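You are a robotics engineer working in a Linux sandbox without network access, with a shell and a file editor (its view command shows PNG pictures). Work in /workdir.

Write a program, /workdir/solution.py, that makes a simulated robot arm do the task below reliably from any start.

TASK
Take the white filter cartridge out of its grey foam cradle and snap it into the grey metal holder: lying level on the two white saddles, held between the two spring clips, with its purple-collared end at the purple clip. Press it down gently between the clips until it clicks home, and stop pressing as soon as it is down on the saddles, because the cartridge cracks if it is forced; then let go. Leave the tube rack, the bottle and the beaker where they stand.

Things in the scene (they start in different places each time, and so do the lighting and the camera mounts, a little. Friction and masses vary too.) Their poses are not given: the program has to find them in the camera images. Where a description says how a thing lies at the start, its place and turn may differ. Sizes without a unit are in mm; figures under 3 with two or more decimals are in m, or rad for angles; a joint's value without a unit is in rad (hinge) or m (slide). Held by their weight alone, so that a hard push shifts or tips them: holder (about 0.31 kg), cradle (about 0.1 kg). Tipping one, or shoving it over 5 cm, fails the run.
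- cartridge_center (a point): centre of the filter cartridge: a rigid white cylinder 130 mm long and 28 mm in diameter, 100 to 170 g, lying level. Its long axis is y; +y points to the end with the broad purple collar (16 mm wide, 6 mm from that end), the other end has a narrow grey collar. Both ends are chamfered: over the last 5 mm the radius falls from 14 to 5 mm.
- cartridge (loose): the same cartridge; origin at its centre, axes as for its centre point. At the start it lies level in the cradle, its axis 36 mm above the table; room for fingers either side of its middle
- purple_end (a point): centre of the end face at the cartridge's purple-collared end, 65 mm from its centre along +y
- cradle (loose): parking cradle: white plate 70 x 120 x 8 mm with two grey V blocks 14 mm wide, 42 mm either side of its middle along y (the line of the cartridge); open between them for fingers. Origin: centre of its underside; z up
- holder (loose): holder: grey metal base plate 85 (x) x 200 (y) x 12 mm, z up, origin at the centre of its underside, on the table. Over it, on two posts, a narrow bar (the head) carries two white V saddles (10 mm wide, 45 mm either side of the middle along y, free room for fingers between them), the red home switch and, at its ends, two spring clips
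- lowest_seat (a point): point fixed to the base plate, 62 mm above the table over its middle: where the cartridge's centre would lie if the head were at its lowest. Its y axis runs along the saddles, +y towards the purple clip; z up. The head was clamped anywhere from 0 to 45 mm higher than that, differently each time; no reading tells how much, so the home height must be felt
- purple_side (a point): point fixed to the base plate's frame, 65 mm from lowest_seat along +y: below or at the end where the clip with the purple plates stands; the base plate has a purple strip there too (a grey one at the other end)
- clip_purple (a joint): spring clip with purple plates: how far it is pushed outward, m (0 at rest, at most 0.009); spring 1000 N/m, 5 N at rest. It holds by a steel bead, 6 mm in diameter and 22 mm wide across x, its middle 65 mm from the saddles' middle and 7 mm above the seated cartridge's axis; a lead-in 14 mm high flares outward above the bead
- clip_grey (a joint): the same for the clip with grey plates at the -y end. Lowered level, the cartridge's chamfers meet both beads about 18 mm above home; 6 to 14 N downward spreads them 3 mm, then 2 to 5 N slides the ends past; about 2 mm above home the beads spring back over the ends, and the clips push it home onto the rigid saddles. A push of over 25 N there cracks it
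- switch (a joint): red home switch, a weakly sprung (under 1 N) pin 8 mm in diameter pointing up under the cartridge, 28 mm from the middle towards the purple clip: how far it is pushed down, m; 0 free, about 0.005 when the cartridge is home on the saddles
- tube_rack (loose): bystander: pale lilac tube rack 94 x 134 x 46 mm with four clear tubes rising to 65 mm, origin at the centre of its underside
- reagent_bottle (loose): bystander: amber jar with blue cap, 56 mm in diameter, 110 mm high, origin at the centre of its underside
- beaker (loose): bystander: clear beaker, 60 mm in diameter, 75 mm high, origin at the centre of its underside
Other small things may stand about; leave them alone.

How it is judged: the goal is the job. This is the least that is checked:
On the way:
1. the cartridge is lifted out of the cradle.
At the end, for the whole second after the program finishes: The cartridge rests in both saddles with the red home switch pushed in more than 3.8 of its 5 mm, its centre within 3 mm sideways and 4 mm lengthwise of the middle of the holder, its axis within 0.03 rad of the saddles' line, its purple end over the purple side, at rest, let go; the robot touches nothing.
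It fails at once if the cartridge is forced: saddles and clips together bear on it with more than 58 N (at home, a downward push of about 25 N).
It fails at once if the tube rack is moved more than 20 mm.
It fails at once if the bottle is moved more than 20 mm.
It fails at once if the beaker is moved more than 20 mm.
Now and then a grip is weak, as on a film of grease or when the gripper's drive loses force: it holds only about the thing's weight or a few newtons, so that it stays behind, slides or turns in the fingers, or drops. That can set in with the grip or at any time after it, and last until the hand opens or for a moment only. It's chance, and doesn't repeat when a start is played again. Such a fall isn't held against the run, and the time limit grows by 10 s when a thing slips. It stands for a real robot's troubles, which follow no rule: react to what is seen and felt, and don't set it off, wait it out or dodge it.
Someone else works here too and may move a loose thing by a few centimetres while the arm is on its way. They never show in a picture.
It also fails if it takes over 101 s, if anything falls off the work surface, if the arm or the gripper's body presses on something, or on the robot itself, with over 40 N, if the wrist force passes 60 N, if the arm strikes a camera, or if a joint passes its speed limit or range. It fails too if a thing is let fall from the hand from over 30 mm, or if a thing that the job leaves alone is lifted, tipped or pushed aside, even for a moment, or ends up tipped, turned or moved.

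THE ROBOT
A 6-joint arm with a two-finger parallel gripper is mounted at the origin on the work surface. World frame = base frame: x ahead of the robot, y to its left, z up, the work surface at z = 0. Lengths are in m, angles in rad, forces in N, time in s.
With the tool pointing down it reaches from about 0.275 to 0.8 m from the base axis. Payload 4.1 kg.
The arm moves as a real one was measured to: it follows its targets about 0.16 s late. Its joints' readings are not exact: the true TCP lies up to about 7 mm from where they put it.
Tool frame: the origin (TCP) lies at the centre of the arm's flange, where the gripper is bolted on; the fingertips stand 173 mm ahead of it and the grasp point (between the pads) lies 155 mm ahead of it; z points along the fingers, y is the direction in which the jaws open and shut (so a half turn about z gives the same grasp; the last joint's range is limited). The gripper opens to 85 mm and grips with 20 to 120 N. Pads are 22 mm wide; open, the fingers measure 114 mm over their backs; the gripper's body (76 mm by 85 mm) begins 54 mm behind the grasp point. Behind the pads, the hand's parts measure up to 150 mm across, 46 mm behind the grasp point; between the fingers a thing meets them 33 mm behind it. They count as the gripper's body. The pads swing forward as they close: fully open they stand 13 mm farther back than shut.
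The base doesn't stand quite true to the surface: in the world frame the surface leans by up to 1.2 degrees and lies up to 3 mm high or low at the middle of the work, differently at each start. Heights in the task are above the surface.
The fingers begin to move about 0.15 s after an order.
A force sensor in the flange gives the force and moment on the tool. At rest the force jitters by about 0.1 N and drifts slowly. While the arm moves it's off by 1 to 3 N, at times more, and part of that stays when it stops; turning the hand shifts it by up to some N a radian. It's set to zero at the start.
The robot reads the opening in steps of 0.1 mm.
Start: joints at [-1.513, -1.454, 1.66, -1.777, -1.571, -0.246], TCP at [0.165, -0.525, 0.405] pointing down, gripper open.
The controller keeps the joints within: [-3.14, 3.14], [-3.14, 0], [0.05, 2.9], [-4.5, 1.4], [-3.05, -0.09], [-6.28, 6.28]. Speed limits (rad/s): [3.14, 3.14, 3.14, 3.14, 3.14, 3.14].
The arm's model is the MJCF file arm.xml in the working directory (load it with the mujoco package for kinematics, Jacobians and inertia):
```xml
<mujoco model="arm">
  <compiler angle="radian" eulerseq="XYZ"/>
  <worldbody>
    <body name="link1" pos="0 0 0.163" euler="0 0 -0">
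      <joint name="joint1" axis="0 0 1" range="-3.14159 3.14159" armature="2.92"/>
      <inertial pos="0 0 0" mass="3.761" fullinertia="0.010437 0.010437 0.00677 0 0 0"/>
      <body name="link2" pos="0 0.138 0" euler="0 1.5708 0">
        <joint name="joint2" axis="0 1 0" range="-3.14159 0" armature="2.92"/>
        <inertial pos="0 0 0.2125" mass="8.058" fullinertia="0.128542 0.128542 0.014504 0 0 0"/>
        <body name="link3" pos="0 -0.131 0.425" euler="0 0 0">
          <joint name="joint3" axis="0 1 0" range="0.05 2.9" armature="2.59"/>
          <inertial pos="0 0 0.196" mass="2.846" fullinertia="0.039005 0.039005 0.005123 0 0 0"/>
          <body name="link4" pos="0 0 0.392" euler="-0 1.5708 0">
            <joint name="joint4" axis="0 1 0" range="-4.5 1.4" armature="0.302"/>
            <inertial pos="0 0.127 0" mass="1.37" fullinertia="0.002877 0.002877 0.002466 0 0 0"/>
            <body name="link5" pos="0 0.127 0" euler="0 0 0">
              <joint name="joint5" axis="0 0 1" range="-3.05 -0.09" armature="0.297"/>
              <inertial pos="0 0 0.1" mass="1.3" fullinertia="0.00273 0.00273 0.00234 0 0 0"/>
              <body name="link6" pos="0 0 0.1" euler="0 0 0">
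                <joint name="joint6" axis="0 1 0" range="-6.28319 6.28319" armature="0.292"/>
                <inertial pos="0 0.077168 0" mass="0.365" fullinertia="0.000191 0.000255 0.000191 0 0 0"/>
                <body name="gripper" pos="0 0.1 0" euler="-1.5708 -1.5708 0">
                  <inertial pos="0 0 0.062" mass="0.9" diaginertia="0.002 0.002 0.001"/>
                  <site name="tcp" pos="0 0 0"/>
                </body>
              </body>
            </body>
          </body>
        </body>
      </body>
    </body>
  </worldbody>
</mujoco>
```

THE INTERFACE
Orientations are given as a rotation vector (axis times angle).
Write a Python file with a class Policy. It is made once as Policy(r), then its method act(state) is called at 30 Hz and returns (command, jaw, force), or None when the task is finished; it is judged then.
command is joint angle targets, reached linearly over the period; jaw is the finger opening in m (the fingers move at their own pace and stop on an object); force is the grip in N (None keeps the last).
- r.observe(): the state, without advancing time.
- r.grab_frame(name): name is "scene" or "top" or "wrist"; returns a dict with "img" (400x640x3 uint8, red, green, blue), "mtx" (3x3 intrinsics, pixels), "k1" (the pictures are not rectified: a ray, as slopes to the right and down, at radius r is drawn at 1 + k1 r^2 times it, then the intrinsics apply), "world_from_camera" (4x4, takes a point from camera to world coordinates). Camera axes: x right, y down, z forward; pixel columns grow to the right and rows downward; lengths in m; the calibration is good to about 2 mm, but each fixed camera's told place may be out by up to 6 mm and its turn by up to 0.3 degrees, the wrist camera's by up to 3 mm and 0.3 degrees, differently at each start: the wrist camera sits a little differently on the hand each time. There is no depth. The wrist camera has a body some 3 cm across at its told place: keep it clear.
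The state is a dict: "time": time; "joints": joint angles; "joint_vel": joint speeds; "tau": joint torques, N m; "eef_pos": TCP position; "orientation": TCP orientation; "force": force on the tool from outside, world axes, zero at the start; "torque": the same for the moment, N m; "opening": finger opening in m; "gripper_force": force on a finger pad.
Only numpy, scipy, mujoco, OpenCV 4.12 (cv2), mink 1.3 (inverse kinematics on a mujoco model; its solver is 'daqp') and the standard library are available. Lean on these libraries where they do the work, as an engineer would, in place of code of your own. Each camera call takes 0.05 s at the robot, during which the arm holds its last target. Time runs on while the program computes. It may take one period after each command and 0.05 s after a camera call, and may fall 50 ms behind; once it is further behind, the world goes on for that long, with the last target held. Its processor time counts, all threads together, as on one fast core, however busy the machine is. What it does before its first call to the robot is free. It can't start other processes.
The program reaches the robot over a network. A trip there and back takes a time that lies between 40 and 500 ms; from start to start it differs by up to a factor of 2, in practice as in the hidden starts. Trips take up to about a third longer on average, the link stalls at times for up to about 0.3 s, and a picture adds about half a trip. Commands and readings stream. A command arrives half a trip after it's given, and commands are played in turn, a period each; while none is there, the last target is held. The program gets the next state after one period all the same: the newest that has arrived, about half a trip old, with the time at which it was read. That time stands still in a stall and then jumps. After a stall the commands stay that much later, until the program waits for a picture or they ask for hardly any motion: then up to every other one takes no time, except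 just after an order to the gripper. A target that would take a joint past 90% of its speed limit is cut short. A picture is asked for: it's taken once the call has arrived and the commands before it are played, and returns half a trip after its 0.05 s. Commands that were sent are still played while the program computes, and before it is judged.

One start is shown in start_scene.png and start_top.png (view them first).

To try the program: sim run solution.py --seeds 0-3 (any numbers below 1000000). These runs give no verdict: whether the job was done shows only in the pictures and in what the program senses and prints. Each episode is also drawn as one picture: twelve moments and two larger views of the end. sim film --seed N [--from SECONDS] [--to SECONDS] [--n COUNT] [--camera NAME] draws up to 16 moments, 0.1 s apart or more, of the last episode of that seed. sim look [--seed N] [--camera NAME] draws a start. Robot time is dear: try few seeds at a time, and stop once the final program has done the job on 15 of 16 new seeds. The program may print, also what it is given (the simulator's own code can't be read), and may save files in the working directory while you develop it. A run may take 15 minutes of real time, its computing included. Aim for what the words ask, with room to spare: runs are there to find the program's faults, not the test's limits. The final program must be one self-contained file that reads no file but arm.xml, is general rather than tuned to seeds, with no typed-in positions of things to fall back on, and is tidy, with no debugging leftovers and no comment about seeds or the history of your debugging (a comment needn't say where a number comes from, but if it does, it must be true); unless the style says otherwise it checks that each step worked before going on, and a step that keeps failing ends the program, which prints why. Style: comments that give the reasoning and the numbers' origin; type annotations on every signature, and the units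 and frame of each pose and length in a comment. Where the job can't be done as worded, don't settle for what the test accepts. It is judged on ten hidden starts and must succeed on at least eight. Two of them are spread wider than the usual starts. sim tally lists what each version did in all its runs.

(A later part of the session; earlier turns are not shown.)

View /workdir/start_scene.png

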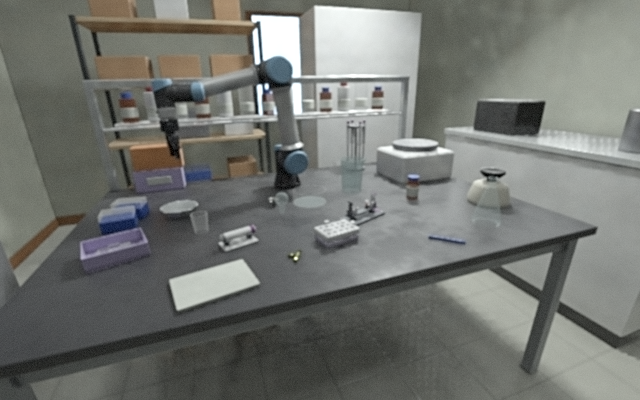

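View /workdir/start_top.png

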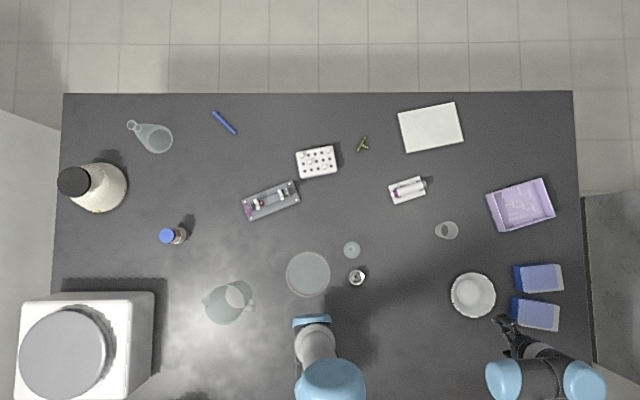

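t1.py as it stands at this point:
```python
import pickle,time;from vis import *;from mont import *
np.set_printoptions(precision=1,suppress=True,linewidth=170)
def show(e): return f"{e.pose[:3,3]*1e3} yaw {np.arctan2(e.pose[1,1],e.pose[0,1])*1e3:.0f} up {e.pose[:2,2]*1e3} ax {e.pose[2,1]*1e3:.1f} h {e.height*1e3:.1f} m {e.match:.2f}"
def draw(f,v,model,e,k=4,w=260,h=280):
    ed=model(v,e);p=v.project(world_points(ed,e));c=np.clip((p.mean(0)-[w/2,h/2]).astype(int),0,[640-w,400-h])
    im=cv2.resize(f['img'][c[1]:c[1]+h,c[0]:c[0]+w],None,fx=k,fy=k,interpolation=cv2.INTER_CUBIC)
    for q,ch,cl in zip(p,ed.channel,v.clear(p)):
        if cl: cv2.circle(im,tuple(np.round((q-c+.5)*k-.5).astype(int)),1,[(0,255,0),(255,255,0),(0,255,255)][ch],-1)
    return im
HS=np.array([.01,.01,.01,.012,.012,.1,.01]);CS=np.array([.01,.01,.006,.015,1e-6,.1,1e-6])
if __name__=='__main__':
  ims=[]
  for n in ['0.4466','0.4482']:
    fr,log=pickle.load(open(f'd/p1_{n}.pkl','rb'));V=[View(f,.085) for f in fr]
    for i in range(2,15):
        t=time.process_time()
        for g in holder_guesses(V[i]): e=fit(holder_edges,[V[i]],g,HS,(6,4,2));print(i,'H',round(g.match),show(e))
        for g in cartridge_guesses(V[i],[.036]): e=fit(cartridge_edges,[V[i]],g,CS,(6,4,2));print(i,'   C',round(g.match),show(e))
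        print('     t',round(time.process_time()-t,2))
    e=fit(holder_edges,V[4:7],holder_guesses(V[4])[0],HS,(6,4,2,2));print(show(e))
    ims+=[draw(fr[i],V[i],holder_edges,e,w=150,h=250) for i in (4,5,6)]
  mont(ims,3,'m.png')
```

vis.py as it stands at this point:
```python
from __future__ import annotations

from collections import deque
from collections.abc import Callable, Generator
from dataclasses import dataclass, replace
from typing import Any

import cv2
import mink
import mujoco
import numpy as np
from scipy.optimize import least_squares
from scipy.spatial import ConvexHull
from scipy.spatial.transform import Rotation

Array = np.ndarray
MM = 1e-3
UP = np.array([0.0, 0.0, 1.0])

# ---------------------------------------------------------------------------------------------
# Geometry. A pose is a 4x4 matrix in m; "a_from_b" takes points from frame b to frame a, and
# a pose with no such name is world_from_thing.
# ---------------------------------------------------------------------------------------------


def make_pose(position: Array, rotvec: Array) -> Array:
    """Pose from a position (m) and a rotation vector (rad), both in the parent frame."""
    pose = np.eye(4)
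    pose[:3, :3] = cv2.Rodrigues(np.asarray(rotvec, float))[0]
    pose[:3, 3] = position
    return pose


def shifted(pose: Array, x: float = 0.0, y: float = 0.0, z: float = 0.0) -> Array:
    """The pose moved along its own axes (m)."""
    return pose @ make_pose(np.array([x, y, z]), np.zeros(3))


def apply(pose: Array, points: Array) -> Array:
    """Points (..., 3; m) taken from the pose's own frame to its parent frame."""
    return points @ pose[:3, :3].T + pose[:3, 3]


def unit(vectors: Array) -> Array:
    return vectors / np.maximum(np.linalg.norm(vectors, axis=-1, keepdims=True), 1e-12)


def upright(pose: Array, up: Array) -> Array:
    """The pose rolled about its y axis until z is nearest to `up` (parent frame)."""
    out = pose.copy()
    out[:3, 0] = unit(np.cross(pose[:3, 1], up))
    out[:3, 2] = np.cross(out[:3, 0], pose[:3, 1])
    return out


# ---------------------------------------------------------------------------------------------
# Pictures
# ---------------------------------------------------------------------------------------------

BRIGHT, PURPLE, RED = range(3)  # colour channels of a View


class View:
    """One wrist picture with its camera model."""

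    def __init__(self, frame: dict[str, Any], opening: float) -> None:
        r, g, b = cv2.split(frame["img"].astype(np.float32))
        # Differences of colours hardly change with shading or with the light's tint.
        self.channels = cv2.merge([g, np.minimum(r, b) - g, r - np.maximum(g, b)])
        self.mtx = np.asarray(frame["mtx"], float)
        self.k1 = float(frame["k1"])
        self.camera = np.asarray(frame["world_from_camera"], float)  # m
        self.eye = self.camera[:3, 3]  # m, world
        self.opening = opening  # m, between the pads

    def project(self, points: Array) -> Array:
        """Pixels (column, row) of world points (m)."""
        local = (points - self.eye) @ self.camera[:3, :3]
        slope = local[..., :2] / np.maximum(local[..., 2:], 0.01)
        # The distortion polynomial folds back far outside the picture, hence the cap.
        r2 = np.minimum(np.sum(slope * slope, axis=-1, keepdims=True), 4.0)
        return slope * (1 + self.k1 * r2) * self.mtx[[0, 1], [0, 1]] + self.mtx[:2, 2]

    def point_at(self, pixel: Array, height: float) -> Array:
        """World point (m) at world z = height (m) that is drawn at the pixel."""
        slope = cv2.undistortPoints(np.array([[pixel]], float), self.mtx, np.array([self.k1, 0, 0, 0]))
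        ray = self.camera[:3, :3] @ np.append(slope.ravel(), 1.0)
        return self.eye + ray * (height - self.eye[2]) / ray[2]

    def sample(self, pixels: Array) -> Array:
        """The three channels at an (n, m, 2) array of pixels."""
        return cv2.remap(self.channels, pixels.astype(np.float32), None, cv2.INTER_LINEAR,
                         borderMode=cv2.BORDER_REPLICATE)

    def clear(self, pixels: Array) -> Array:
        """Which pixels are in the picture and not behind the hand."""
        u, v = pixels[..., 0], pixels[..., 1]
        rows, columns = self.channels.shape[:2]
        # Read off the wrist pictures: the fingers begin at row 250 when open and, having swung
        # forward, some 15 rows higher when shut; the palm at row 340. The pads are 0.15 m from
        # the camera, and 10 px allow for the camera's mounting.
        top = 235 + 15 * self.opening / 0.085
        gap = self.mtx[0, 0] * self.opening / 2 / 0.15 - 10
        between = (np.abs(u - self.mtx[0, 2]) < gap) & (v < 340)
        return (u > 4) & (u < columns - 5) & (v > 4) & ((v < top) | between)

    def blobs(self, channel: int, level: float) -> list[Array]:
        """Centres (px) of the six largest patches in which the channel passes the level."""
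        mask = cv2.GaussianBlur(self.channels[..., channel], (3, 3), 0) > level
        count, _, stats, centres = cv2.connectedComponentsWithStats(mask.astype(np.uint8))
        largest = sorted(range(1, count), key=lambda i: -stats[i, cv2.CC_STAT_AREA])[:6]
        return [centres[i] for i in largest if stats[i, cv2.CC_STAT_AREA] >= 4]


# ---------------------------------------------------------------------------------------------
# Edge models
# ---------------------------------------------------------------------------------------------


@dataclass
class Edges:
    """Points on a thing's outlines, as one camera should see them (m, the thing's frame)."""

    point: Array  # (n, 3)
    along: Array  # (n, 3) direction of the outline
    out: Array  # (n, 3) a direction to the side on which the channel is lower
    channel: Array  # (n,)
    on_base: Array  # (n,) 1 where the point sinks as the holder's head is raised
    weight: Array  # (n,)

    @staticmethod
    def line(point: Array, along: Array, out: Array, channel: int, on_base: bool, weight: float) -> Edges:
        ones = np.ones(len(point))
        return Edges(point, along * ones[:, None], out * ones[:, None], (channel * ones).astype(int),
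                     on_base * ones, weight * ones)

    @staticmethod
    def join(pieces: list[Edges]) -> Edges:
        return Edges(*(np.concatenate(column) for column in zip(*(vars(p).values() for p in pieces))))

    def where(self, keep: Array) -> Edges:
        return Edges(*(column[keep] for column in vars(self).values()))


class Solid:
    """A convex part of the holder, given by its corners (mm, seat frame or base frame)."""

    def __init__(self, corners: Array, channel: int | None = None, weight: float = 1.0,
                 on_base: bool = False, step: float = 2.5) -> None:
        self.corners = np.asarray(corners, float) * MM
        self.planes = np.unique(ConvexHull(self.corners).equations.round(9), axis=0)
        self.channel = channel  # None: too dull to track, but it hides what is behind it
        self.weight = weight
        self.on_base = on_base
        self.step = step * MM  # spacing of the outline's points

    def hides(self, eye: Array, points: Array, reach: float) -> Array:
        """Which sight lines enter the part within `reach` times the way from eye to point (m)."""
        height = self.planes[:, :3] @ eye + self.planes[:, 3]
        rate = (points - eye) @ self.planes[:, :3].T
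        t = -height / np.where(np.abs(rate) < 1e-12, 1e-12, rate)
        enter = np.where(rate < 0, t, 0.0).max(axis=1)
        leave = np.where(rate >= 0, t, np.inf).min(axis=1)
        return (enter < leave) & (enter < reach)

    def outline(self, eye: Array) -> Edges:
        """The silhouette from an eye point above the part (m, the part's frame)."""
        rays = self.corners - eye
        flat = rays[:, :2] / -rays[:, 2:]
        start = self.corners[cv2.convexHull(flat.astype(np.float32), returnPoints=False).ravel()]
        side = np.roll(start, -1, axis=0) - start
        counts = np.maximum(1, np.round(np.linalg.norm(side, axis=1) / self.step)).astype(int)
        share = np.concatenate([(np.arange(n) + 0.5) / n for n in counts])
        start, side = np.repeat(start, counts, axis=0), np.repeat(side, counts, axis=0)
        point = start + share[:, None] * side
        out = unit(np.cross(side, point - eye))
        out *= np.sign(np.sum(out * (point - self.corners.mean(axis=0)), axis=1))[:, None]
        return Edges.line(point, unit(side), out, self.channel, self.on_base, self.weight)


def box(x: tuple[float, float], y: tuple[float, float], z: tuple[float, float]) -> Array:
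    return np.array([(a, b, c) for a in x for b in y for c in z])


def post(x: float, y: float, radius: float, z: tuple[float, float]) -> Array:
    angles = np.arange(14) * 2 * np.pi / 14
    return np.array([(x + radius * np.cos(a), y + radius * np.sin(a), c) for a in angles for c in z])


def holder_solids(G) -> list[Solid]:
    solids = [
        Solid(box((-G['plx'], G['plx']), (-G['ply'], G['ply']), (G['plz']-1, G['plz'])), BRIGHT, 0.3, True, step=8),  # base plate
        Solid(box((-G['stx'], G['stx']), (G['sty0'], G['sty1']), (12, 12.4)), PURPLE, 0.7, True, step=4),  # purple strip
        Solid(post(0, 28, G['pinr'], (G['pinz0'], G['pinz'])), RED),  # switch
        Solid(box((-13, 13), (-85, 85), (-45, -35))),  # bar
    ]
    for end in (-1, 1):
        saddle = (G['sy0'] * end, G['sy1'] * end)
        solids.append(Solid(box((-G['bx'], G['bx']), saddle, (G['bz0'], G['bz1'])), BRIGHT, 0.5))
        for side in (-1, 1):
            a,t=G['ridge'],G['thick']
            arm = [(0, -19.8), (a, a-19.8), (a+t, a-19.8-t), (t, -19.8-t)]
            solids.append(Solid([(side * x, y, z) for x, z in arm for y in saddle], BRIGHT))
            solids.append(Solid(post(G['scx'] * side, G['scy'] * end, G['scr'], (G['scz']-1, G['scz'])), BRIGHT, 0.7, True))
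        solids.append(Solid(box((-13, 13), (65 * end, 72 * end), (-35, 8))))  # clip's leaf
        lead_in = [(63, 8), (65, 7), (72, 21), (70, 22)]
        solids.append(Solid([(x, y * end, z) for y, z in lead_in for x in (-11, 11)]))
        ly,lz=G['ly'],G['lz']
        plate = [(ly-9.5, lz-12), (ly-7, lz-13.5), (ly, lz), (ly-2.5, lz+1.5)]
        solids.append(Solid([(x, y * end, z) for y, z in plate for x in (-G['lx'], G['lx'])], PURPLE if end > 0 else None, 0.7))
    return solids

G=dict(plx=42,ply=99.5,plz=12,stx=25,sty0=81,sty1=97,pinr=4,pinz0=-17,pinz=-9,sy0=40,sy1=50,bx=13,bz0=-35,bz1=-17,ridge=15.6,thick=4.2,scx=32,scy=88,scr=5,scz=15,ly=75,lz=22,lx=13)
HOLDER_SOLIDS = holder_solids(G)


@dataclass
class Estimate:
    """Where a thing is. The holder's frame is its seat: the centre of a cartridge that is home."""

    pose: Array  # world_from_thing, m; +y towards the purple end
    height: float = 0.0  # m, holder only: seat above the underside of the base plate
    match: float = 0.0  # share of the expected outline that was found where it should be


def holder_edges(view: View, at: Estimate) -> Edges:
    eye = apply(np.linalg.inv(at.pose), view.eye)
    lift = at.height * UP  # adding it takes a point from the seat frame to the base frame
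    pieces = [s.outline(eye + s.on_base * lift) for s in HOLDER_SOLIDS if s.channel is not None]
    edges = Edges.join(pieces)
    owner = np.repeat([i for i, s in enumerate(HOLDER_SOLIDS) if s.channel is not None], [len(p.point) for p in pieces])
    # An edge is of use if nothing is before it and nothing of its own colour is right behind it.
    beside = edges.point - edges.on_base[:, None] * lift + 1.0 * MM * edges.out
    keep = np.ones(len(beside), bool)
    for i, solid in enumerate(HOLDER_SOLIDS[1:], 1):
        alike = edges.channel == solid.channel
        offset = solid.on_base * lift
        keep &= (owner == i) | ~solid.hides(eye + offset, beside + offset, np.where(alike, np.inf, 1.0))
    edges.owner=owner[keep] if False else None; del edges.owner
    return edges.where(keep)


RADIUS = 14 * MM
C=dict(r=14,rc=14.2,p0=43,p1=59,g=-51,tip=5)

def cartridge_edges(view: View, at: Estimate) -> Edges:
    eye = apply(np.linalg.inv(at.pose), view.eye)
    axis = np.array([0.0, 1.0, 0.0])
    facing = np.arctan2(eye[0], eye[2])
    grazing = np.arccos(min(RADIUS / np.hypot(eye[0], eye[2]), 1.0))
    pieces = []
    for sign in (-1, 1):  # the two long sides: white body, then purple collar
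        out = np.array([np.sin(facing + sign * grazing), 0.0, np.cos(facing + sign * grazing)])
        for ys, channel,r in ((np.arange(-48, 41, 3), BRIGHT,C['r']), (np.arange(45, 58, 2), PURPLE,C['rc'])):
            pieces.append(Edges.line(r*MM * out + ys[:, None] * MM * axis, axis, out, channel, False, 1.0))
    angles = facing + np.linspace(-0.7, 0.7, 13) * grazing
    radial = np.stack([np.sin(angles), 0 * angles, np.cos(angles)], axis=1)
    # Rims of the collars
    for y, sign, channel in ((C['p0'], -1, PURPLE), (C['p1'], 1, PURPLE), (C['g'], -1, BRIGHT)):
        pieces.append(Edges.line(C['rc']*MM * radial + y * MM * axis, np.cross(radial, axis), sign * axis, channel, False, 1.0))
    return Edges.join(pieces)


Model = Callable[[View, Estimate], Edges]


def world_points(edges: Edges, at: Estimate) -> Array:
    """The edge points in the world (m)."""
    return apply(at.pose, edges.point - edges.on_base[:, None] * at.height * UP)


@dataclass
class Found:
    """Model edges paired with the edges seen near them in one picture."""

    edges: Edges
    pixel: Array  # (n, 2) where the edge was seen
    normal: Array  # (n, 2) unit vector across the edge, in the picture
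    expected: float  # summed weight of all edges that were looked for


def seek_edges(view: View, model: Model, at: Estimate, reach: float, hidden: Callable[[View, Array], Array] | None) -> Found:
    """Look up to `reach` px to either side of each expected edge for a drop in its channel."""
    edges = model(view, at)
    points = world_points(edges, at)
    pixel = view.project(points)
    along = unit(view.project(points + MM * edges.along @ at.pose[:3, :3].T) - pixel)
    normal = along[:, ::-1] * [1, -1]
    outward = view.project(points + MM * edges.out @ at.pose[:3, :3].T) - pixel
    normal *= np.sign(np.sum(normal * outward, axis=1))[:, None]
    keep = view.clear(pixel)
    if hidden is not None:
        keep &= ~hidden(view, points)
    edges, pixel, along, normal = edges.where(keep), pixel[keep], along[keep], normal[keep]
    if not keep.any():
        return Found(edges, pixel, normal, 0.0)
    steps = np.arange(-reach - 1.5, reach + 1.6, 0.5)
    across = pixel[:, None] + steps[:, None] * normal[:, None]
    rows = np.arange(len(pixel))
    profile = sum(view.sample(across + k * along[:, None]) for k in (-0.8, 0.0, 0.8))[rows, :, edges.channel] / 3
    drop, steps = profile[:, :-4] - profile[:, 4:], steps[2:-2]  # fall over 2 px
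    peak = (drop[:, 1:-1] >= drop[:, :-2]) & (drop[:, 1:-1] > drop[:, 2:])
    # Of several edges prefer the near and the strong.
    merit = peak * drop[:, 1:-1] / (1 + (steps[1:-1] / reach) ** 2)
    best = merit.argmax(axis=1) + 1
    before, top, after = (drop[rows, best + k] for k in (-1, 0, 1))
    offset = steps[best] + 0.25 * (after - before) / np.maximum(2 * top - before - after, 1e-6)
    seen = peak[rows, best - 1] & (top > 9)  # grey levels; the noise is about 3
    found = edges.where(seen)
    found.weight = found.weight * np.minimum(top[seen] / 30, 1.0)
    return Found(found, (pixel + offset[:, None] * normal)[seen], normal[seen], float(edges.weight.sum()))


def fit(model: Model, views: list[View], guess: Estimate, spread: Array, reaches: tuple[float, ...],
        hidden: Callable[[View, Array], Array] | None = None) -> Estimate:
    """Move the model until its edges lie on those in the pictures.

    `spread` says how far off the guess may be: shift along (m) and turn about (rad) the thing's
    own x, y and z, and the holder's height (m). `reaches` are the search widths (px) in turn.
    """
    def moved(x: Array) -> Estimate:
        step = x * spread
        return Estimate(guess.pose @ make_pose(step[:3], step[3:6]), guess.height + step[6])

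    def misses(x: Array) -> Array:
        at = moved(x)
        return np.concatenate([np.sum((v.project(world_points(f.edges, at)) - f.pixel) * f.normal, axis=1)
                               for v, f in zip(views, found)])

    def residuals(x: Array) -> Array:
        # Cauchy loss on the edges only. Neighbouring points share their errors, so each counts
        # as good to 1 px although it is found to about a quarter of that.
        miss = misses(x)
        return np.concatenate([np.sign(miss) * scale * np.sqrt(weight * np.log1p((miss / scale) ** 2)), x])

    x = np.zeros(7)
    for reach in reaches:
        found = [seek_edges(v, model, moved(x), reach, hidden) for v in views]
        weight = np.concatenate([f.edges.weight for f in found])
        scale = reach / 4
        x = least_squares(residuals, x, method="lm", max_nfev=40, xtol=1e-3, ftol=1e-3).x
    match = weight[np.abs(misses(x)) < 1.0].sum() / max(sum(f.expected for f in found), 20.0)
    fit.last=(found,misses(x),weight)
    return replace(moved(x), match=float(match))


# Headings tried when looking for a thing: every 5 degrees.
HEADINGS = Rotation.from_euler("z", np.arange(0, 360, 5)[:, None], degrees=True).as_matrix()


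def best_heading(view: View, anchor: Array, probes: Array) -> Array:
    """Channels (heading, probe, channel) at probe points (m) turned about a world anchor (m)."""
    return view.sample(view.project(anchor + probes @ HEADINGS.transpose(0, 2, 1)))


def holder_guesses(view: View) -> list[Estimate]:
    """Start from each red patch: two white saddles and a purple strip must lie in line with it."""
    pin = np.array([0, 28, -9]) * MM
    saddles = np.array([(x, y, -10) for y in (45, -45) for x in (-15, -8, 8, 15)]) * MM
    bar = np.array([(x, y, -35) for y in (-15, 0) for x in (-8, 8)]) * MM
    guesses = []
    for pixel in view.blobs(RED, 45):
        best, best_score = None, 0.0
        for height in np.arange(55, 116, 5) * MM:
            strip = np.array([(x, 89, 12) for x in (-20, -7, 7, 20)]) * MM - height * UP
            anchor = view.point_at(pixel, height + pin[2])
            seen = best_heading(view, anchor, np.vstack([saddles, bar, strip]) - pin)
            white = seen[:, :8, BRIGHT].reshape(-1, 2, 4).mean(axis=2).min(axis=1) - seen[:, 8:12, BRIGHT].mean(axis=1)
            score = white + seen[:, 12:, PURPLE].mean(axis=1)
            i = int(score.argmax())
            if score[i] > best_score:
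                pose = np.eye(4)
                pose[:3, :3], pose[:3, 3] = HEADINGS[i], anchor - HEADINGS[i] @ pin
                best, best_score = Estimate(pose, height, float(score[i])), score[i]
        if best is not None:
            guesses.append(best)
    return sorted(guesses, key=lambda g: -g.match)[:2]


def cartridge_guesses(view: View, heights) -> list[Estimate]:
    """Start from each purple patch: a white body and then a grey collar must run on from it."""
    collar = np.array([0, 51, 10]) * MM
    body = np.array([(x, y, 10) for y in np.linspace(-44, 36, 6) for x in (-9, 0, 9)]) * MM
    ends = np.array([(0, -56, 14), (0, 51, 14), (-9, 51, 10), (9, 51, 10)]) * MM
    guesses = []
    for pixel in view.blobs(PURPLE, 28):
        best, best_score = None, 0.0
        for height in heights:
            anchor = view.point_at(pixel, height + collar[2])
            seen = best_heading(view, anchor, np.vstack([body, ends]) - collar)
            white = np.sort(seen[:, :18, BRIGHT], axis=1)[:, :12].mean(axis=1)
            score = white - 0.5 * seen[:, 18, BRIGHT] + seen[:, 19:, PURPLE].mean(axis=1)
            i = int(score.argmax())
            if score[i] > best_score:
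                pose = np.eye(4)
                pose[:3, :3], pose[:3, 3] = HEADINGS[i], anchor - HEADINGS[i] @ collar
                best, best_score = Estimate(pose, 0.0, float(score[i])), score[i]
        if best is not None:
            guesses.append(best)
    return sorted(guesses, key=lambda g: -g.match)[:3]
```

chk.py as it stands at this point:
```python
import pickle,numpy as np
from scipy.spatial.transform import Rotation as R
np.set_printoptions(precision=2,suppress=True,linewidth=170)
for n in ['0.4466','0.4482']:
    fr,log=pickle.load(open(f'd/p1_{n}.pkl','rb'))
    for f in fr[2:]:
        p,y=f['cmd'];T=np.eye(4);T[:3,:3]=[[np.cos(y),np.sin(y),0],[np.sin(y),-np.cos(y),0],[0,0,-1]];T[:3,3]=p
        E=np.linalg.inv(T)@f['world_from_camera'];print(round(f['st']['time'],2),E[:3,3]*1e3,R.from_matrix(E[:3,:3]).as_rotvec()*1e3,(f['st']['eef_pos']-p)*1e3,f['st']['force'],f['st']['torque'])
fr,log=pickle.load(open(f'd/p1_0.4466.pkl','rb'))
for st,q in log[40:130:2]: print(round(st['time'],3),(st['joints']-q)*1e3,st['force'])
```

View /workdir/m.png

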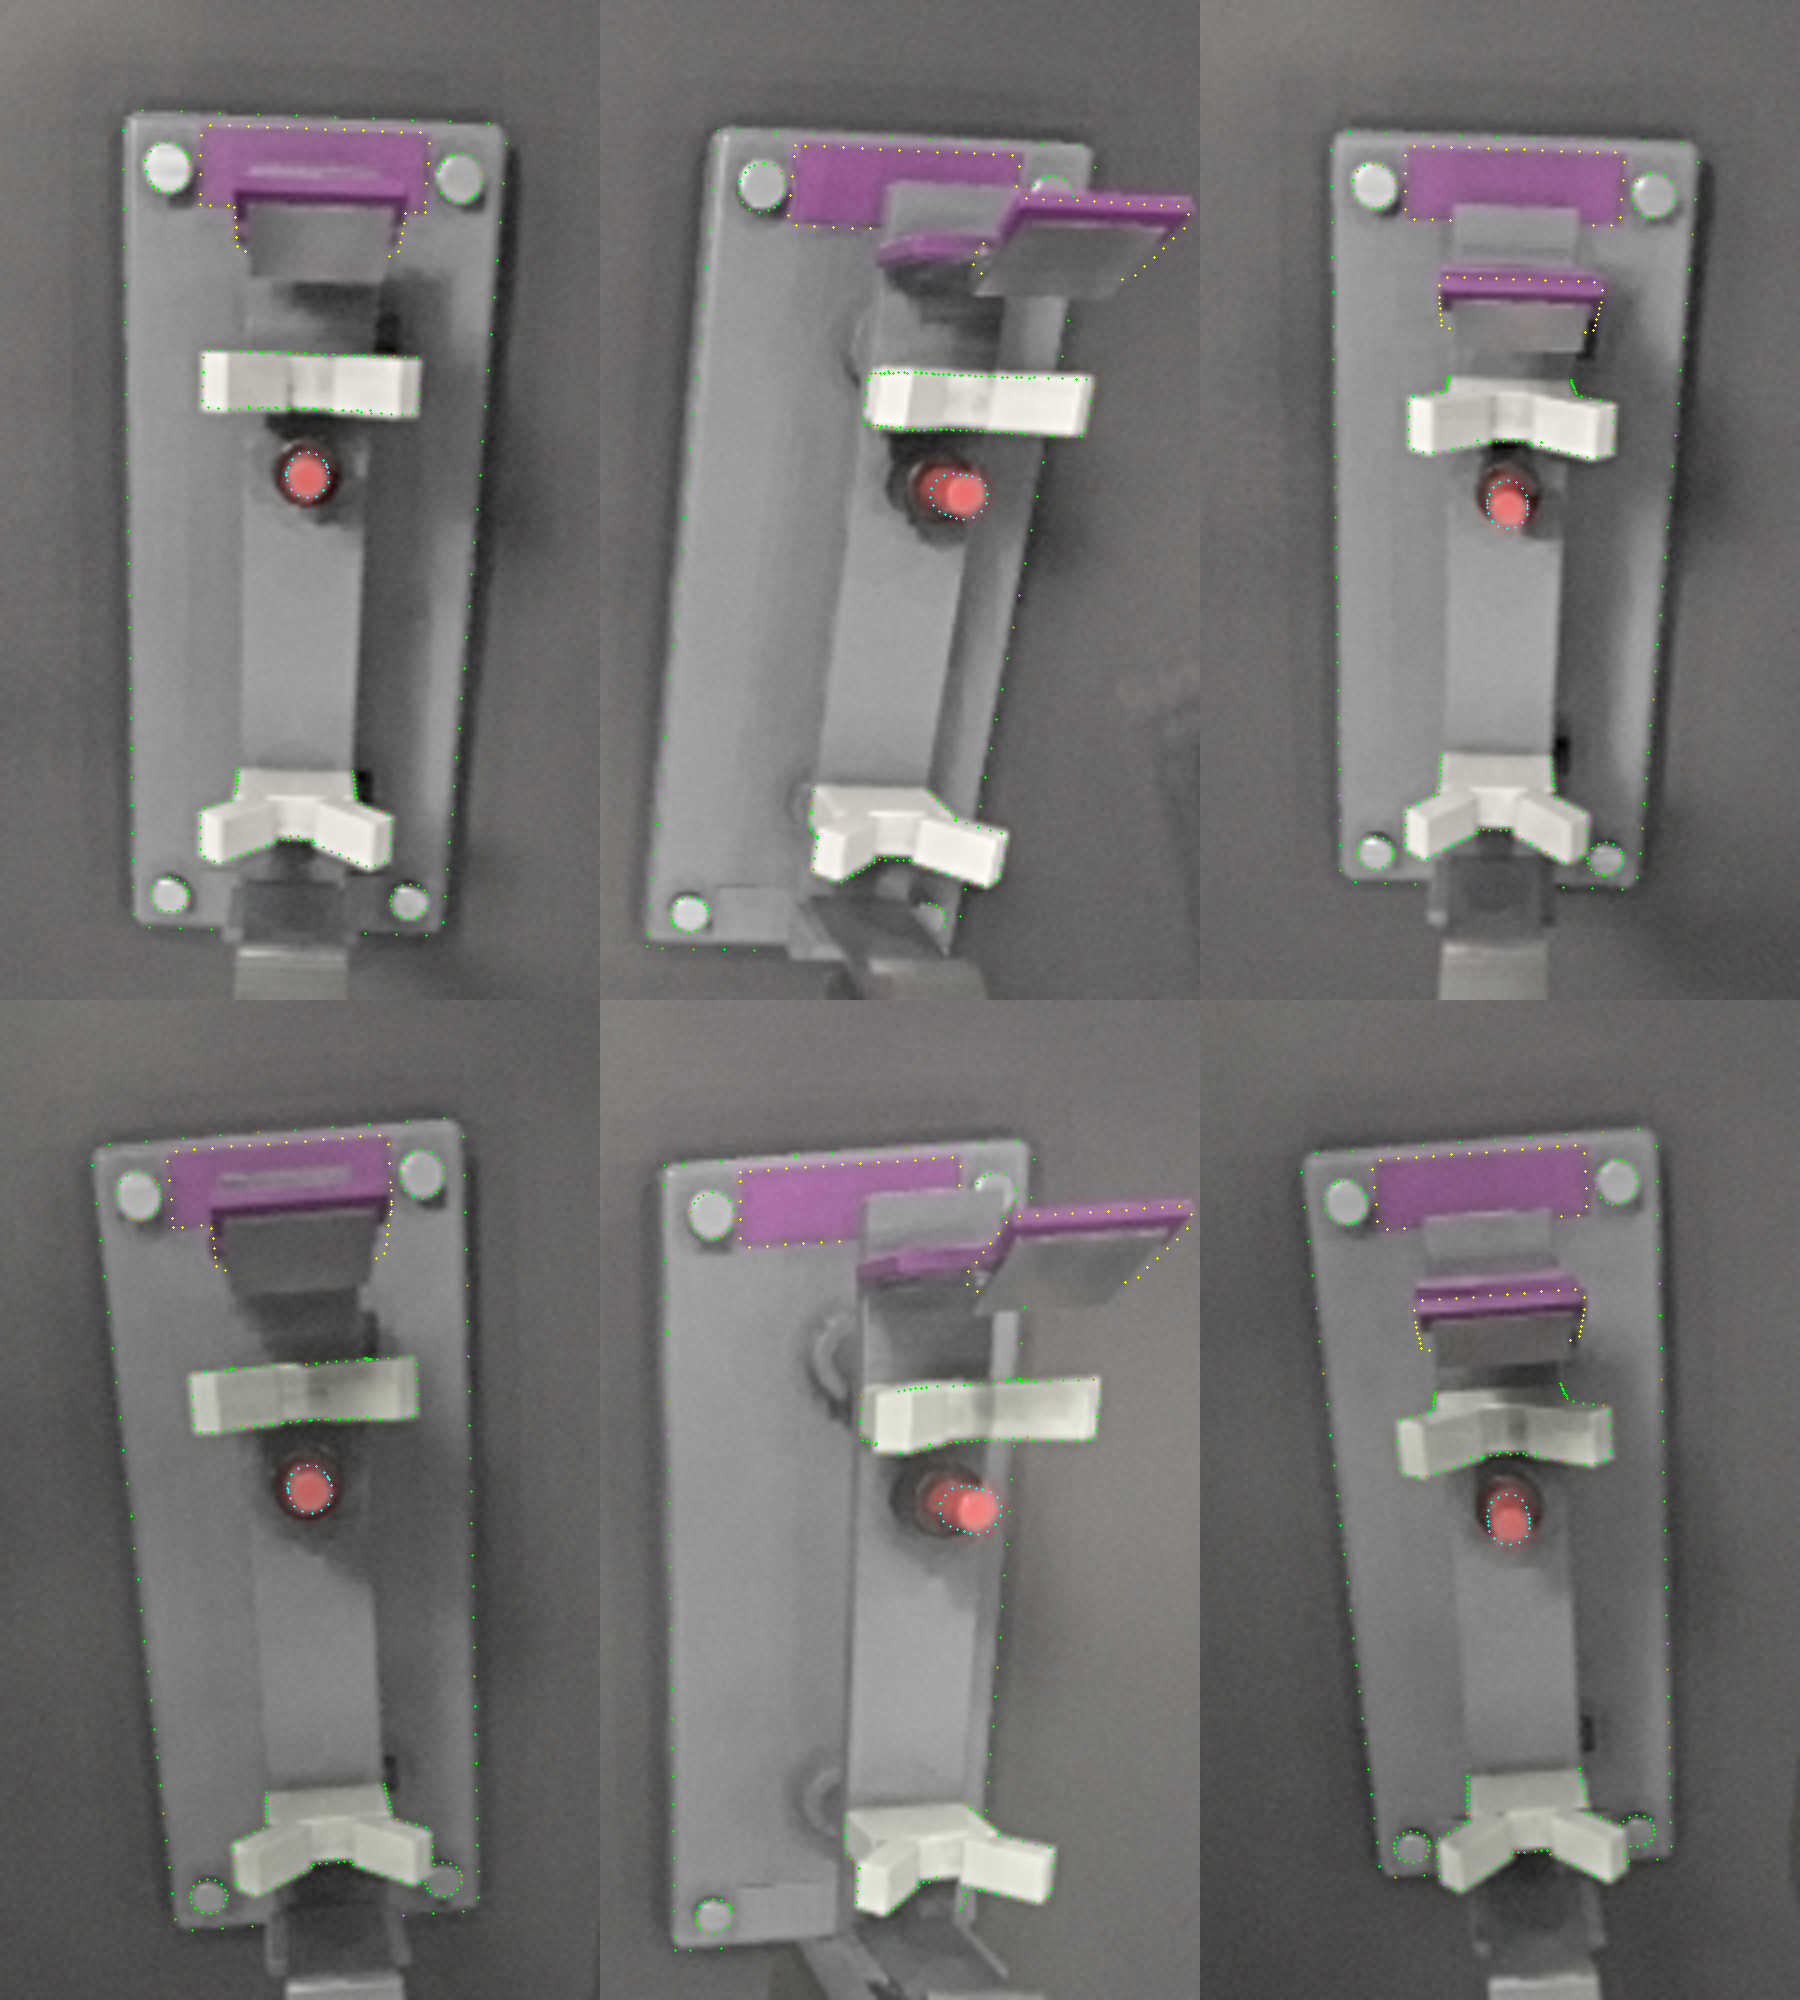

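```bash
cd /workdir; python - <<'E'
s=open('vis.py').read()
a=s.index('def cartridge_guesses')
s=s[:a]+'''def cartridge_guesses(view: View, heights) -> list[Estimate]:
    """Start from each purple patch: a white body and then a grey collar must run on from it."""
    collar = np.array([0, 51, 12]) * MM
    arc = ((-10, 9.8), (0, 14), (10, 9.8))
    probes = np.array([(x, y, z) for y in (-55, -46, -25, 0, 20, 39, 51) for x, z in arc]) * MM
    guesses = []
    for pixel in view.blobs(PURPLE, 28):
        best, best_score = None, 0.0
        for height in heights:
            anchor = view.point_at(pixel, height + collar[2])
            seen = best_heading(view, anchor, probes - collar)
            white = seen[:, 3:18, BRIGHT].mean(axis=1)
            step = (seen[:, 3:6, BRIGHT] - seen[:, :3, BRIGHT]).mean(axis=1)
            score = white + step - 0.5 * np.ptp(seen[:, :3, BRIGHT], axis=1) + seen[:, 18:, PURPLE].mean(axis=1)
            i = int(score.argmax())
            if score[i] > best_score:
                pose = np.eye(4)
                pose[:3, :3], pose[:3, 3] = HEADINGS[i], anchor - HEADINGS[i] @ collar
                best, best_score = Estimate(pose, 0.0, float(score[i])), score[i]
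        if best is not None:
            guesses.append(best)
    return sorted(guesses, key=lambda g: -g.match)[:3]
'''
s=s.replace('np.arange(0, 360, 5)[:, None]','np.arange(0, 360, 2)[:, None]').replace('every 5 degrees','every 2 degrees').replace('np.arange(55, 116, 5) * MM','np.arange(55, 121, 5) * MM')
open('vis.py','w').write(s)
E
cat > cal.py <<'E'
import pickle,sys,vis;from vis import *;from t1 import show,HS,CS
from scipy.spatial import cKDTree
np.set_printoptions(precision=2,suppress=True,linewidth=170)
def geom(v,model,e):
    ed=model(v,e);P=world_points(ed,e);p=v.project(P);al=unit(v.project(P+MM*ed.along@e.pose[:3,:3].T)-p);n=al[:,::-1]*[1,-1]
    n*=np.sign(np.sum(n*(v.project(P+MM*ed.out@e.pose[:3,:3].T)-p),1))[:,None];return p,n,ed.channel
def calib(sets,model,D,keys,setter,fix):
    bias=np.zeros(3);X=[np.zeros(13) for _ in sets]
    def state(k,x):
        e0,V=sets[k];e=Estimate(e0.pose@make_pose(x[:3]*MM,x[3:6]*MM),e0.height+x[6]*MM);out=[]
        for v in V:
            import copy;w=copy.copy(v);w.camera=v.camera@make_pose(x[7:10]*MM,x[10:13]*MM);w.eye=w.camera[:3,3];out.append(w)
        return e,out
    g0=np.array([D[k] for k in keys],float);z=np.r_[g0,bias,np.concatenate(X)];ng=len(keys)
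    for it in range(3):
        F=[]
        for k in range(len(sets)):
            e,V=state(k,z[ng+3+13*k:][:13]);F.append([seek_edges(v,model,e,3 if it==0 else 2,None) for v in V])
        def res(z):
            D.update(zip(keys,z[:ng]));setter();o=[(z[:ng]-g0)/2]
            for k in range(len(sets)):
                x=z[ng+3+13*k:][:13];e,V=state(k,x);o.append(x/[20,20,20,50,50,50,20,1,1,1,2,2,2])
                for v,f in zip(V,F[k]):
                    p,n,ch=geom(v,model,e);i=cKDTree(np.c_[p,n*6,ch*50]).query(np.c_[f.pixel,f.normal*6,f.edges.channel*50])[1]
                    m=np.sum((p[i]-f.pixel)*n[i],1)+z[ng:ng+3][f.edges.channel]; o.append(np.sign(m)*.5*np.sqrt(f.edges.weight*np.log1p((m/.5)**2))*2)
            return np.concatenate(o)
        def jac(z):
            r=res(z);J=np.array([res(z+d) - r for d in np.eye(len(z))*1e-3]).T/1e-3;J[np.abs(J)>30]=0;return J
        s=least_squares(res,z,jac,max_nfev=6);z=s.x;res(z)
        print({k:round(float(D[k]),2) for k in keys},z[ng:ng+3],np.std(s.fun)/2)
    for k in range(len(sets)): x=z[ng+3+13*k:][:13];print(show(state(k,x)[0]),x[7:])
H=[];Cc=[]
for n in ['0.4466','0.4482']:
    fr,log=pickle.load(open(f'd/p1_{n}.pkl','rb'));V=[View(f,.085) for f in fr]
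    H.append((fit(holder_edges,V[4:7],holder_guesses(V[4])[0],HS,(6,4,2,2)),V[3:10]))
    for i in [2,10,11,12,13,14]:
        g=cartridge_guesses(V[i],[.036])[0];print(i,round(g.match),show(fit(cartridge_edges,[V[i]],g,CS,(8,5,3,2))))
    Cc.append((fit(cartridge_edges,V[11:14],cartridge_guesses(V[11],[.036])[0],CS,(8,5,3,2)),V[10:15]))
def sh(): vis.HOLDER_SOLIDS=holder_solids(G)
calib(Cc,cartridge_edges,C,['rc','p0','p1','g'],lambda:0,0)
G['pinz0']=-22;G['ly']=76.5
calib(H,holder_edges,G,[k for k in G if k not in('pinr',)],sh,0)
E
time OMP_NUM_THREADS=1 python cal.py
```

```text
2 343 [ 523.44 -243.47   31.79] yaw 2963 up [-0.74  0.13] ax -0.7 h 0.0 m 0.85
10 351 [ 526.36 -239.18   35.1 ] yaw 2966 up [-6.62  0.82] ax -6.7 h 0.0 m 0.70
11 345 [ 525.19 -238.58   36.31] yaw 2966 up [-12.21   1.51] ax -12.3 h 0.0 m 0.72
12 283 [ 523.95 -241.33   46.34] yaw 2968 up [-1.67  0.26] ax -1.7 h 0.0 m 0.47
13 323 [ 525.99 -238.52   36.55] yaw 2965 up [-10.87   1.93] ax -11.0 h 0.0 m 0.67
14 346 [ 528.17 -223.59   37.92] yaw -2960 up [0.56 0.09] ax 0.6 h 0.0 m 0.11
2 323 [535.95 136.99  30.94] yaw 2510 up [-1.49  1.09] ax -1.8 h 0.0 m 0.64
10 323 [539.89 129.59  33.41] yaw 2504 up [-7.58  5.57] ax -9.4 h 0.0 m 0.56
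11 316 [538.52 129.65  35.34] yaw 2503 up [-9.36  6.87] ax -11.6 h 0.0 m 0.54
12 308 [537.92 129.44  39.55] yaw 2506 up [-1.19  0.84] ax -1.5 h 0.0 m 0.65
13 327 [539.73 129.49  34.97] yaw 2504 up [-9.58  7.03] ax -11.9 h 0.0 m 0.53
14 310 [533.67 128.78  37.18] yaw 2468 up [-3.75  3.07] ax -4.8 h 0.0 m 0.44
{'rc': 14.06, 'p0': 42.44, 'p1': 58.47, 'g': -51.03} [-0.38 -0.67 88.75] 0.4340199799125684
{'rc': 13.81, 'p0': 42.89, 'p1': 58.49, 'g': -50.38} [  -0.45   -0.35 3265.54] 0.3728421817537493
{'rc': 13.67, 'p0': 42.85, 'p1': 58.31, 'g': -50.18} [   -0.43    -0.24 26133.44] 0.34772648853536625
[ 527.11 -237.51   41.09] yaw 2962 up [11.15 -1.28] ax 11.2 h 0.0 m 0.00 [0.65 3.1  0.97 4.34 2.14 4.29]
[537.35 131.95  39.22] yaw 2499 up [ 3.38 -2.41] ax 4.2 h -0.0 m 0.00 [ 1.85 -0.98 -0.35  2.99 -2.9   5.53]
{'plx': 42.17, 'ply': 99.97, 'plz': 9.31, 'stx': 24.59, 'sty0': 81.71, 'sty1': 96.69, 'pinz0': -20.94, 'pinz': -9.83, 'sy0': 40.04, 'sy1': 50.17, 'bx': 12.91, 'bz0': -34.99, 'bz1': -18.32, 'ridge': 15.65, 'thick': 4.16, 'scx': 31.96, 'scy': 88.22, 'scr': 4.63, 'scz': 15.36, 'ly': 75.96, 'lz': 20.51, 'lx': 12.99} [ 0.05  0.48 -0.32] 0.2437878806647511
{'plx': 42.23, 'ply': 100.0, 'plz': 9.17, 'stx': 24.3, 'sty0': 81.92, 'sty1': 96.39, 'pinz0': -21.61, 'pinz': -9.9, 'sy0': 40.05, 'sy1': 50.18, 'bx': 12.94, 'bz0': -34.85, 'bz1': -18.29, 'ridge': 15.61, 'thick': 4.24, 'scx': 31.95, 'scy': 88.19, 'scr': 4.78, 'scz': 15.32, 'ly': 75.68, 'lz': 21.26, 'lx': 12.64} [ 0.    0.75 -0.38] 0.22096103442701948
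{'plx': 42.27, 'ply': 100.05, 'plz': 9.25, 'stx': 24.25, 'sty0': 81.98, 'sty1': 96.38, 'pinz0': -21.69, 'pinz': -10.03, 'sy0': 40.04, 'sy1': 50.19, 'bx': 13.0, 'bz0': -34.48, 'bz1': -18.21, 'ridge': 15.59, 'thick': 4.31, 'scx': 31.96, 'scy': 88.2, 'scr': 4.83, 'scz': 15.39, 'ly': 75.62, 'lz': 21.24, 'lx': 12.61} [-0.05  0.79 -0.38] 0.22443398769314762
[553.44 114.82  87.69] yaw 1326 up [ -4.12 -13.04] ax 13.6 h 79.1 m 0.00 [-1.5  -2.37 -0.88 -1.53  0.11  8.53]
[ 570.75 -169.58   97.98] yaw 1935 up [10.79  3.05] ax 1.0 h 94.3 m 0.00 [ 1.3  -1.42 -0.56  0.83 -0.78  4.61]

real	3m27.206s
user	3m20.808s
sys	0m0.989s
```

```bash
cd /workdir; python - <<'E'
s=open('vis.py').read()
a=s.index("G=dict(");b=s.index("\n",a)
s=s[:a]+"G=dict(plx=42.3,ply=100,plz=9.3,stx=25,sty0=81.3,sty1=97,pinr=3.8,pinz0=-21.5,pinz=-10,sy0=40,sy1=50.1,bx=13,bz0=-35,bz1=-18.2,ridge=15.6,thick=4.25,scx=32,scy=88.2,scr=4.8,scz=15.4,ly=76.2,lz=21.3,lx=13.1)"+s[b:]
s=s.replace("((C['p0'], -1, PURPLE), (C['p1'], 1, PURPLE), (C['g'], -1, BRIGHT))","((C['p0'], 1, BRIGHT), (C['p1'], -1, BRIGHT), (C['g'], -1, BRIGHT))")
s=s.replace("    edges.owner=owner[keep] if False else None; del edges.owner\n","")
open('vis.py','w').write(s)
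E
cat > mot.py <<'E'


Steps = Generator[None, None, Any]
HAND_FROM_TCP = np.array([[0, 1, 0, 0], [1, 0, 0, 0], [0, 0, -1, 0.155], [0, 0, 0, 1]], float)
RATE = 30
def heading(pose): return float(np.arctan2(pose[1, 1], pose[0, 1]))
def rel(a,b):
    d=np.linalg.inv(a)@b; return np.round(np.r_[d[:3,3],Rotation.from_matrix(d[:3,:3]).as_rotvec()]*1e3,1).tolist()
def show(e): return f"{np.round(e.pose[:3,3]*1e3,1)} yaw {heading(e.pose)*1e3:.0f} up {np.round(e.pose[:2,2]*1e3,1)} ax {e.pose[2,1]*1e3:.1f} h {e.height*1e3:.1f} m {e.match:.2f}"
HS=np.array([.01,.01,.01,.012,.012,.1,.01]);CS=np.array([.01,.01,.006,.015,1e-6,.1,1e-6])
class Policy:
    def __init__(s,r):
        s.c=mink.Configuration(mujoco.MjModel.from_xml_path('arm.xml')); s.t=mink.FrameTask('tcp','site',1,1)
        s.r=r; s.st=r.observe(); s.c.update(s.st['joints'])
        s.hand=s.c.get_transform_frame_to_world('tcp','site').as_matrix()@np.linalg.inv(HAND_FROM_TCP)
        s.g=s.run(); s.fr=[]; s.log=[]; s.jaw=.085; s.tag=''; s.camera=None
    def aim(s,hand):
        s.hand=hand; s.t.set_target(mink.SE3.from_matrix(hand@HAND_FROM_TCP))
        for _ in range(2): s.c.integrate_inplace(mink.solve_ik(s.c,[s.t],1,'daqp',1e-8),1)
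    def mv(s,goal,v=.4,settle=8):
        a=s.hand; turn=(heading(goal)-heading(a)+np.pi)%(2*np.pi)-np.pi
        Z=lambda t:Rotation.from_rotvec(UP*t).as_matrix()
        tilt=Rotation.from_matrix(a[:3,:3].T@Z(-turn)@goal[:3,:3]).as_rotvec(); d=goal[:3,3]-a[:3,3]
        n=int(RATE*max(.3,2.4*np.linalg.norm(d)**.5,1.875*np.linalg.norm(d)/v,abs(turn)*1.875/2))
        for i in range(1,n+1):
            u=i/n;u=u**3*(10-15*u+6*u*u); p=make_pose(a[:3,3]+u*d,u*tilt); p[:3,:3]=Z(u*turn)@a[:3,:3]@p[:3,:3]; s.aim(p); yield
        for i in range(settle): yield
    def wait(s,t):
        for i in range(int(t*RATE)): yield
    def pic(s,tag):
        f=s.r.grab_frame('wrist'); f['tag']=tag; f['st']=s.r.observe(); f['hand']=s.hand.copy(); s.fr.append(f); print(tag,round(f['st']['time'],2),f['st']['opening'],f['st']['gripper_force']); return View(f,f['st']['opening'])
    def run(s):
        yield from s.mv(make_pose([.5,0,.37],UP*-np.pi/2),.6); v=s.pic('over')
        H=max((fit(holder_edges,[v],g,HS,(6,4,2)) for g in holder_guesses(v)),key=lambda e:e.match); print(show(H))
        c=fit(cartridge_edges,[v],cartridge_guesses(v,[.036])[0],CS,(6,4,2)); print(show(c))
        yield from s.mv(shifted(c.pose,.04,-.03,.10)); v1=s.pic('c1')
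        c=fit(cartridge_edges,[v1],cartridge_guesses(v1,[.036])[0],CS,(8,5,3,2)); print(show(c))
        yield from s.mv(shifted(c.pose,0,-.01,.05)); v2=s.pic('c2')
        c=fit(cartridge_edges,[v1,v2],c,CS,(6,4,2)); print(show(c))
        s.jaw=.056
        yield from s.mv(shifted(c.pose,0,0,.001),.08); v3=s.pic('c3')
        s.jaw=0; s.tag='close'; yield from s.wait(1.3); s.tag=''
        v=s.pic('closed')
        yield from s.mv(shifted(s.hand,z=.04),.1); v=s.pic('lift')
        yield from s.mv(shifted(s.hand,z=.09),.2); v=s.pic('lift2')
        e=fit(cartridge_edges,[v],Estimate(s.hand),np.array([.003,.003,.003,.03,1e-6,.01,1e-6]),(10,6,3,2)); print(rel(s.hand,e.pose),e.match)
        def hidden(view,P):
            T=np.linalg.inv(s.hand);p=apply(T,P);e=apply(T,view.eye);q=e+(p-e)*(e[2]/(e[2]-p[:,2]))[:,None]; return (abs(q[:,0])<.018)&(q[:,1]<.069)
        V=[]
        for x in (.075,-.075):
            yield from s.mv(shifted(H.pose,x,-.045,.075),.3); v=s.pic('h'); V.append(v)
            H=max((fit(holder_edges,[v],g,HS,(6,4,2),hidden) for g in holder_guesses(v)+[H]),key=lambda e:e.match); print(show(H))
        H=fit(holder_edges,V,H,HS,(3,2),hidden); print(show(H))
        for k in range(2):
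            g=np.linalg.inv(s.fr[5]['hand'])@e.pose if k==0 else g
            g=np.eye(4) if k==0 else g
            yield from s.mv(shifted(H.pose,z=.045)@np.linalg.inv(g),.2,12); v=s.pic('hover')
            H=fit(holder_edges,[v],H,np.array([.002,.002,.0005,.002,.002,.004,.0003]),(5,3,2),hidden); print(show(H))
            e=fit(cartridge_edges,[v],Estimate(s.hand),np.array([.003,.003,.003,.03,1e-6,.01,1e-6]),(10,6,3,2)); print(rel(s.hand,e.pose),e.match)
            g=np.linalg.inv(s.hand)@e.pose; g[:3,:3]=np.eye(3)
        home=H.pose@np.linalg.inv(g)
        yield from s.mv(shifted(home,z=.025),.05,20); s.pic('pre')
        F=[]
        for i in range(10): F.append(s.st['force']); yield
        f0=np.mean(F,0); z=.025; s.tag='press'; s.home=home
        while z>-.004:
            f=(s.st['force']-f0)[2]
            if f>(19 if z>.005 else 7): break
            z-=(.003 if z>.004 else .0008)/RATE; s.aim(shifted(home,z=z)); yield
        yield from s.wait(1); s.pic('home'); s.tag='open'
        s.jaw=.05; yield from s.wait(1); s.pic('open');s.tag=''
        yield from s.mv(shifted(s.hand,z=.05),.1); s.jaw=.085; yield from s.wait(.5); s.pic('up')
        yield from s.mv(shifted(s.hand,.06,-.04,.03)); s.pic('end')
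    def act(s,st):
        s.st=st
        try: next(s.g)
        except Exception as ex:
            import pickle,traceback
            if not isinstance(ex,StopIteration): traceback.print_exc()
            fn=f"/workdir/d/p2_{int(s.fr[0]['img'].sum())%1000}.pkl"; print(fn)
            pickle.dump((s.fr,s.log,getattr(s,'home',None)),open(fn,'wb')); return None
        s.log.append((st,s.hand.copy(),s.tag))
        return s.c.q.copy(),s.jaw,50
E
cat vis.py mot.py > probe2.py; sim run probe2.py --seeds 0-1
```

```text
seed 0: ran (38.15 s, 0.16 s of it while the program computed)
  peaks (forces smoothed over 0.04 s; joint_speed as a share of its limit): {'wrist_N': 6.93, 'joint_speed': 0.75}
  printed:
    over 2.58 0.084942 0.0
    [551.3 115.   87.1] yaw 1335 up [-2.  -8.9] ax 9.1 h 78.0 m 0.83
    [ 522.8 -243.5   31.6] yaw 2959 up [-1.   0.2] ax -1.1 h 0.0 m 0.92
    c1 6.11 0.084942 0.0
    [ 526.9 -228.1   27.9] yaw -3067 up [1.1 0.1] ax 1.1 h 0.0 m 0.18
    c2 7.37 0.084942 0.0
    [ 527.3 -228.2   29.5] yaw -3082 up [-0.9 -0.1] ax -0.9 h 0.0 m 0.12
    c3 9.13 0.056023 0.0
    closed 10.93 0.02783 45.075449552969076
    lift 12.35 0.02783 46.00618623546325
    lift2 13.96 0.02783 46.010265105287544
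    [-1.8, 2.4, -0.2, -8.1, 0.0, -0.6] 0.08928571428571429
    h 16.53 0.02783 46.05686368304305
    [554.  111.7  87.3] yaw 1334 up [ -1.5 -14.4] ax 14.4 h 79.2 m 0.86
    h 18.16 0.02783 46.04603478626814
    [554.4 113.   87.4] yaw 1334 up [  1.  -12.5] ax 11.9 h 78.8 m 0.89
    [554.3 112.7  87.5] yaw 1335 up [ -0.2 -12.9] ax 12.5 h 79.1 m 0.63
    hover 19.94 0.02783 46.04520320019219
    [554.6 112.1  87.5] yaw 1334 up [ -0.4 -13.6] ax 13.3 h 79.1 m 0.68
    [5.5, 2.4, -0.5, -6.0, -0.0, -5.3] 0.164061146655253
    hover 21.06 0.02783 46.045124436495826
    [554.5 112.   87.6] yaw 1334 up [ -0.7 -14.4] ax 14.2 h 79.1 m 0.72
    [5.7, 2.8, -0.3, -4.6, 0.0, -6.0] 0.1264513653927836
    pre 22.93 0.02783 46.0452368640108
    home 31.63 0.02783 46.73925444949418
    open 33.06 0.049973000000000004 0.38181589159648865
    up 35.32 0.084942 0.0
    end 36.71 0.084942 0.0
    /workdir/d/p2_781.pkl
seed 1: ran (37.02 s, 0.12 s of it while the program computed)
  peaks (forces smoothed over 0.04 s; joint_speed as a share of its limit): {'wrist_N': 5.72, 'joint_speed': 0.55}
  printed:
    over 2.53 0.084942 0.0
    [ 571.1 -166.8   97.4] yaw 1940 up [ 8.5 -2.6] ax 5.5 h 94.6 m 0.84
    [534.9 136.2  31.2] yaw 2507 up [-1.5  1.1] ax -1.8 h 0.0 m 0.62
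    c1 5.59 0.084942 0.0
    [538.2 128.5  34.5] yaw 2507 up [-6.4  4.7] ax -7.9 h 0.0 m 0.74
    c2 6.81 0.084942 0.0
    [538.4 129.1  35.7] yaw 2504 up [-1.8  1.3] ax -2.2 h 0.0 m 0.58
    c3 8.58 0.056023 0.0
    closed 10.21 0.026499 48.93922716379166
    lift 11.58 0.026499 49.15786921977997
    lift2 13.0 0.026499 46.46539270877838
    [-1.8, 0.2, 0.2, 0.7, -0.0, -8.2] 0.7032264862899427
    h 15.75 0.026499 46.48093432188034
    [ 570.2 -172.3   97.6] yaw 1939 up [10.2  3.3] ax 0.6 h 94.1 m 0.87
    h 17.3 0.026499 46.467456221580505
    [ 569.7 -171.6   98. ] yaw 1939 up [10.1  5.3] ax -1.3 h 94.6 m 0.85
    [ 570.  -171.9   97.6] yaw 1939 up [11.4  4.9] ax -0.5 h 94.4 m 0.81
    hover 19.05 0.026499 46.467643082141876
    [ 570.4 -171.8   97.7] yaw 1939 up [11.5  4.5] ax -0.1 h 94.4 m 0.63
    [-1.0, 0.3, 0.7, 1.9, -0.0, -0.6] 0.7926924570843026
    hover 20.07 0.026499 46.46772176027298
    [ 570.5 -171.9   97.7] yaw 1939 up [11.6  4. ] ax 0.4 h 94.3 m 0.63
    [-0.9, 0.4, 0.7, 1.7, 0.0, -0.7] 0.7826033234596252
    pre 21.88 0.026499 46.46771639585495
    home 30.87 0.026741 49.15646944195032
    open 32.26 0.049973000000000004 0.0
    up 34.33 0.084942 0.0
    end 35.62 0.084942 0.0
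    /workdir/d/p2_811.pkl
seed 0 drawn, picture: /workdir/pics/film_6_0.png
seed 1 drawn, picture: /workdir/pics/film_6_1.png
2 run
```

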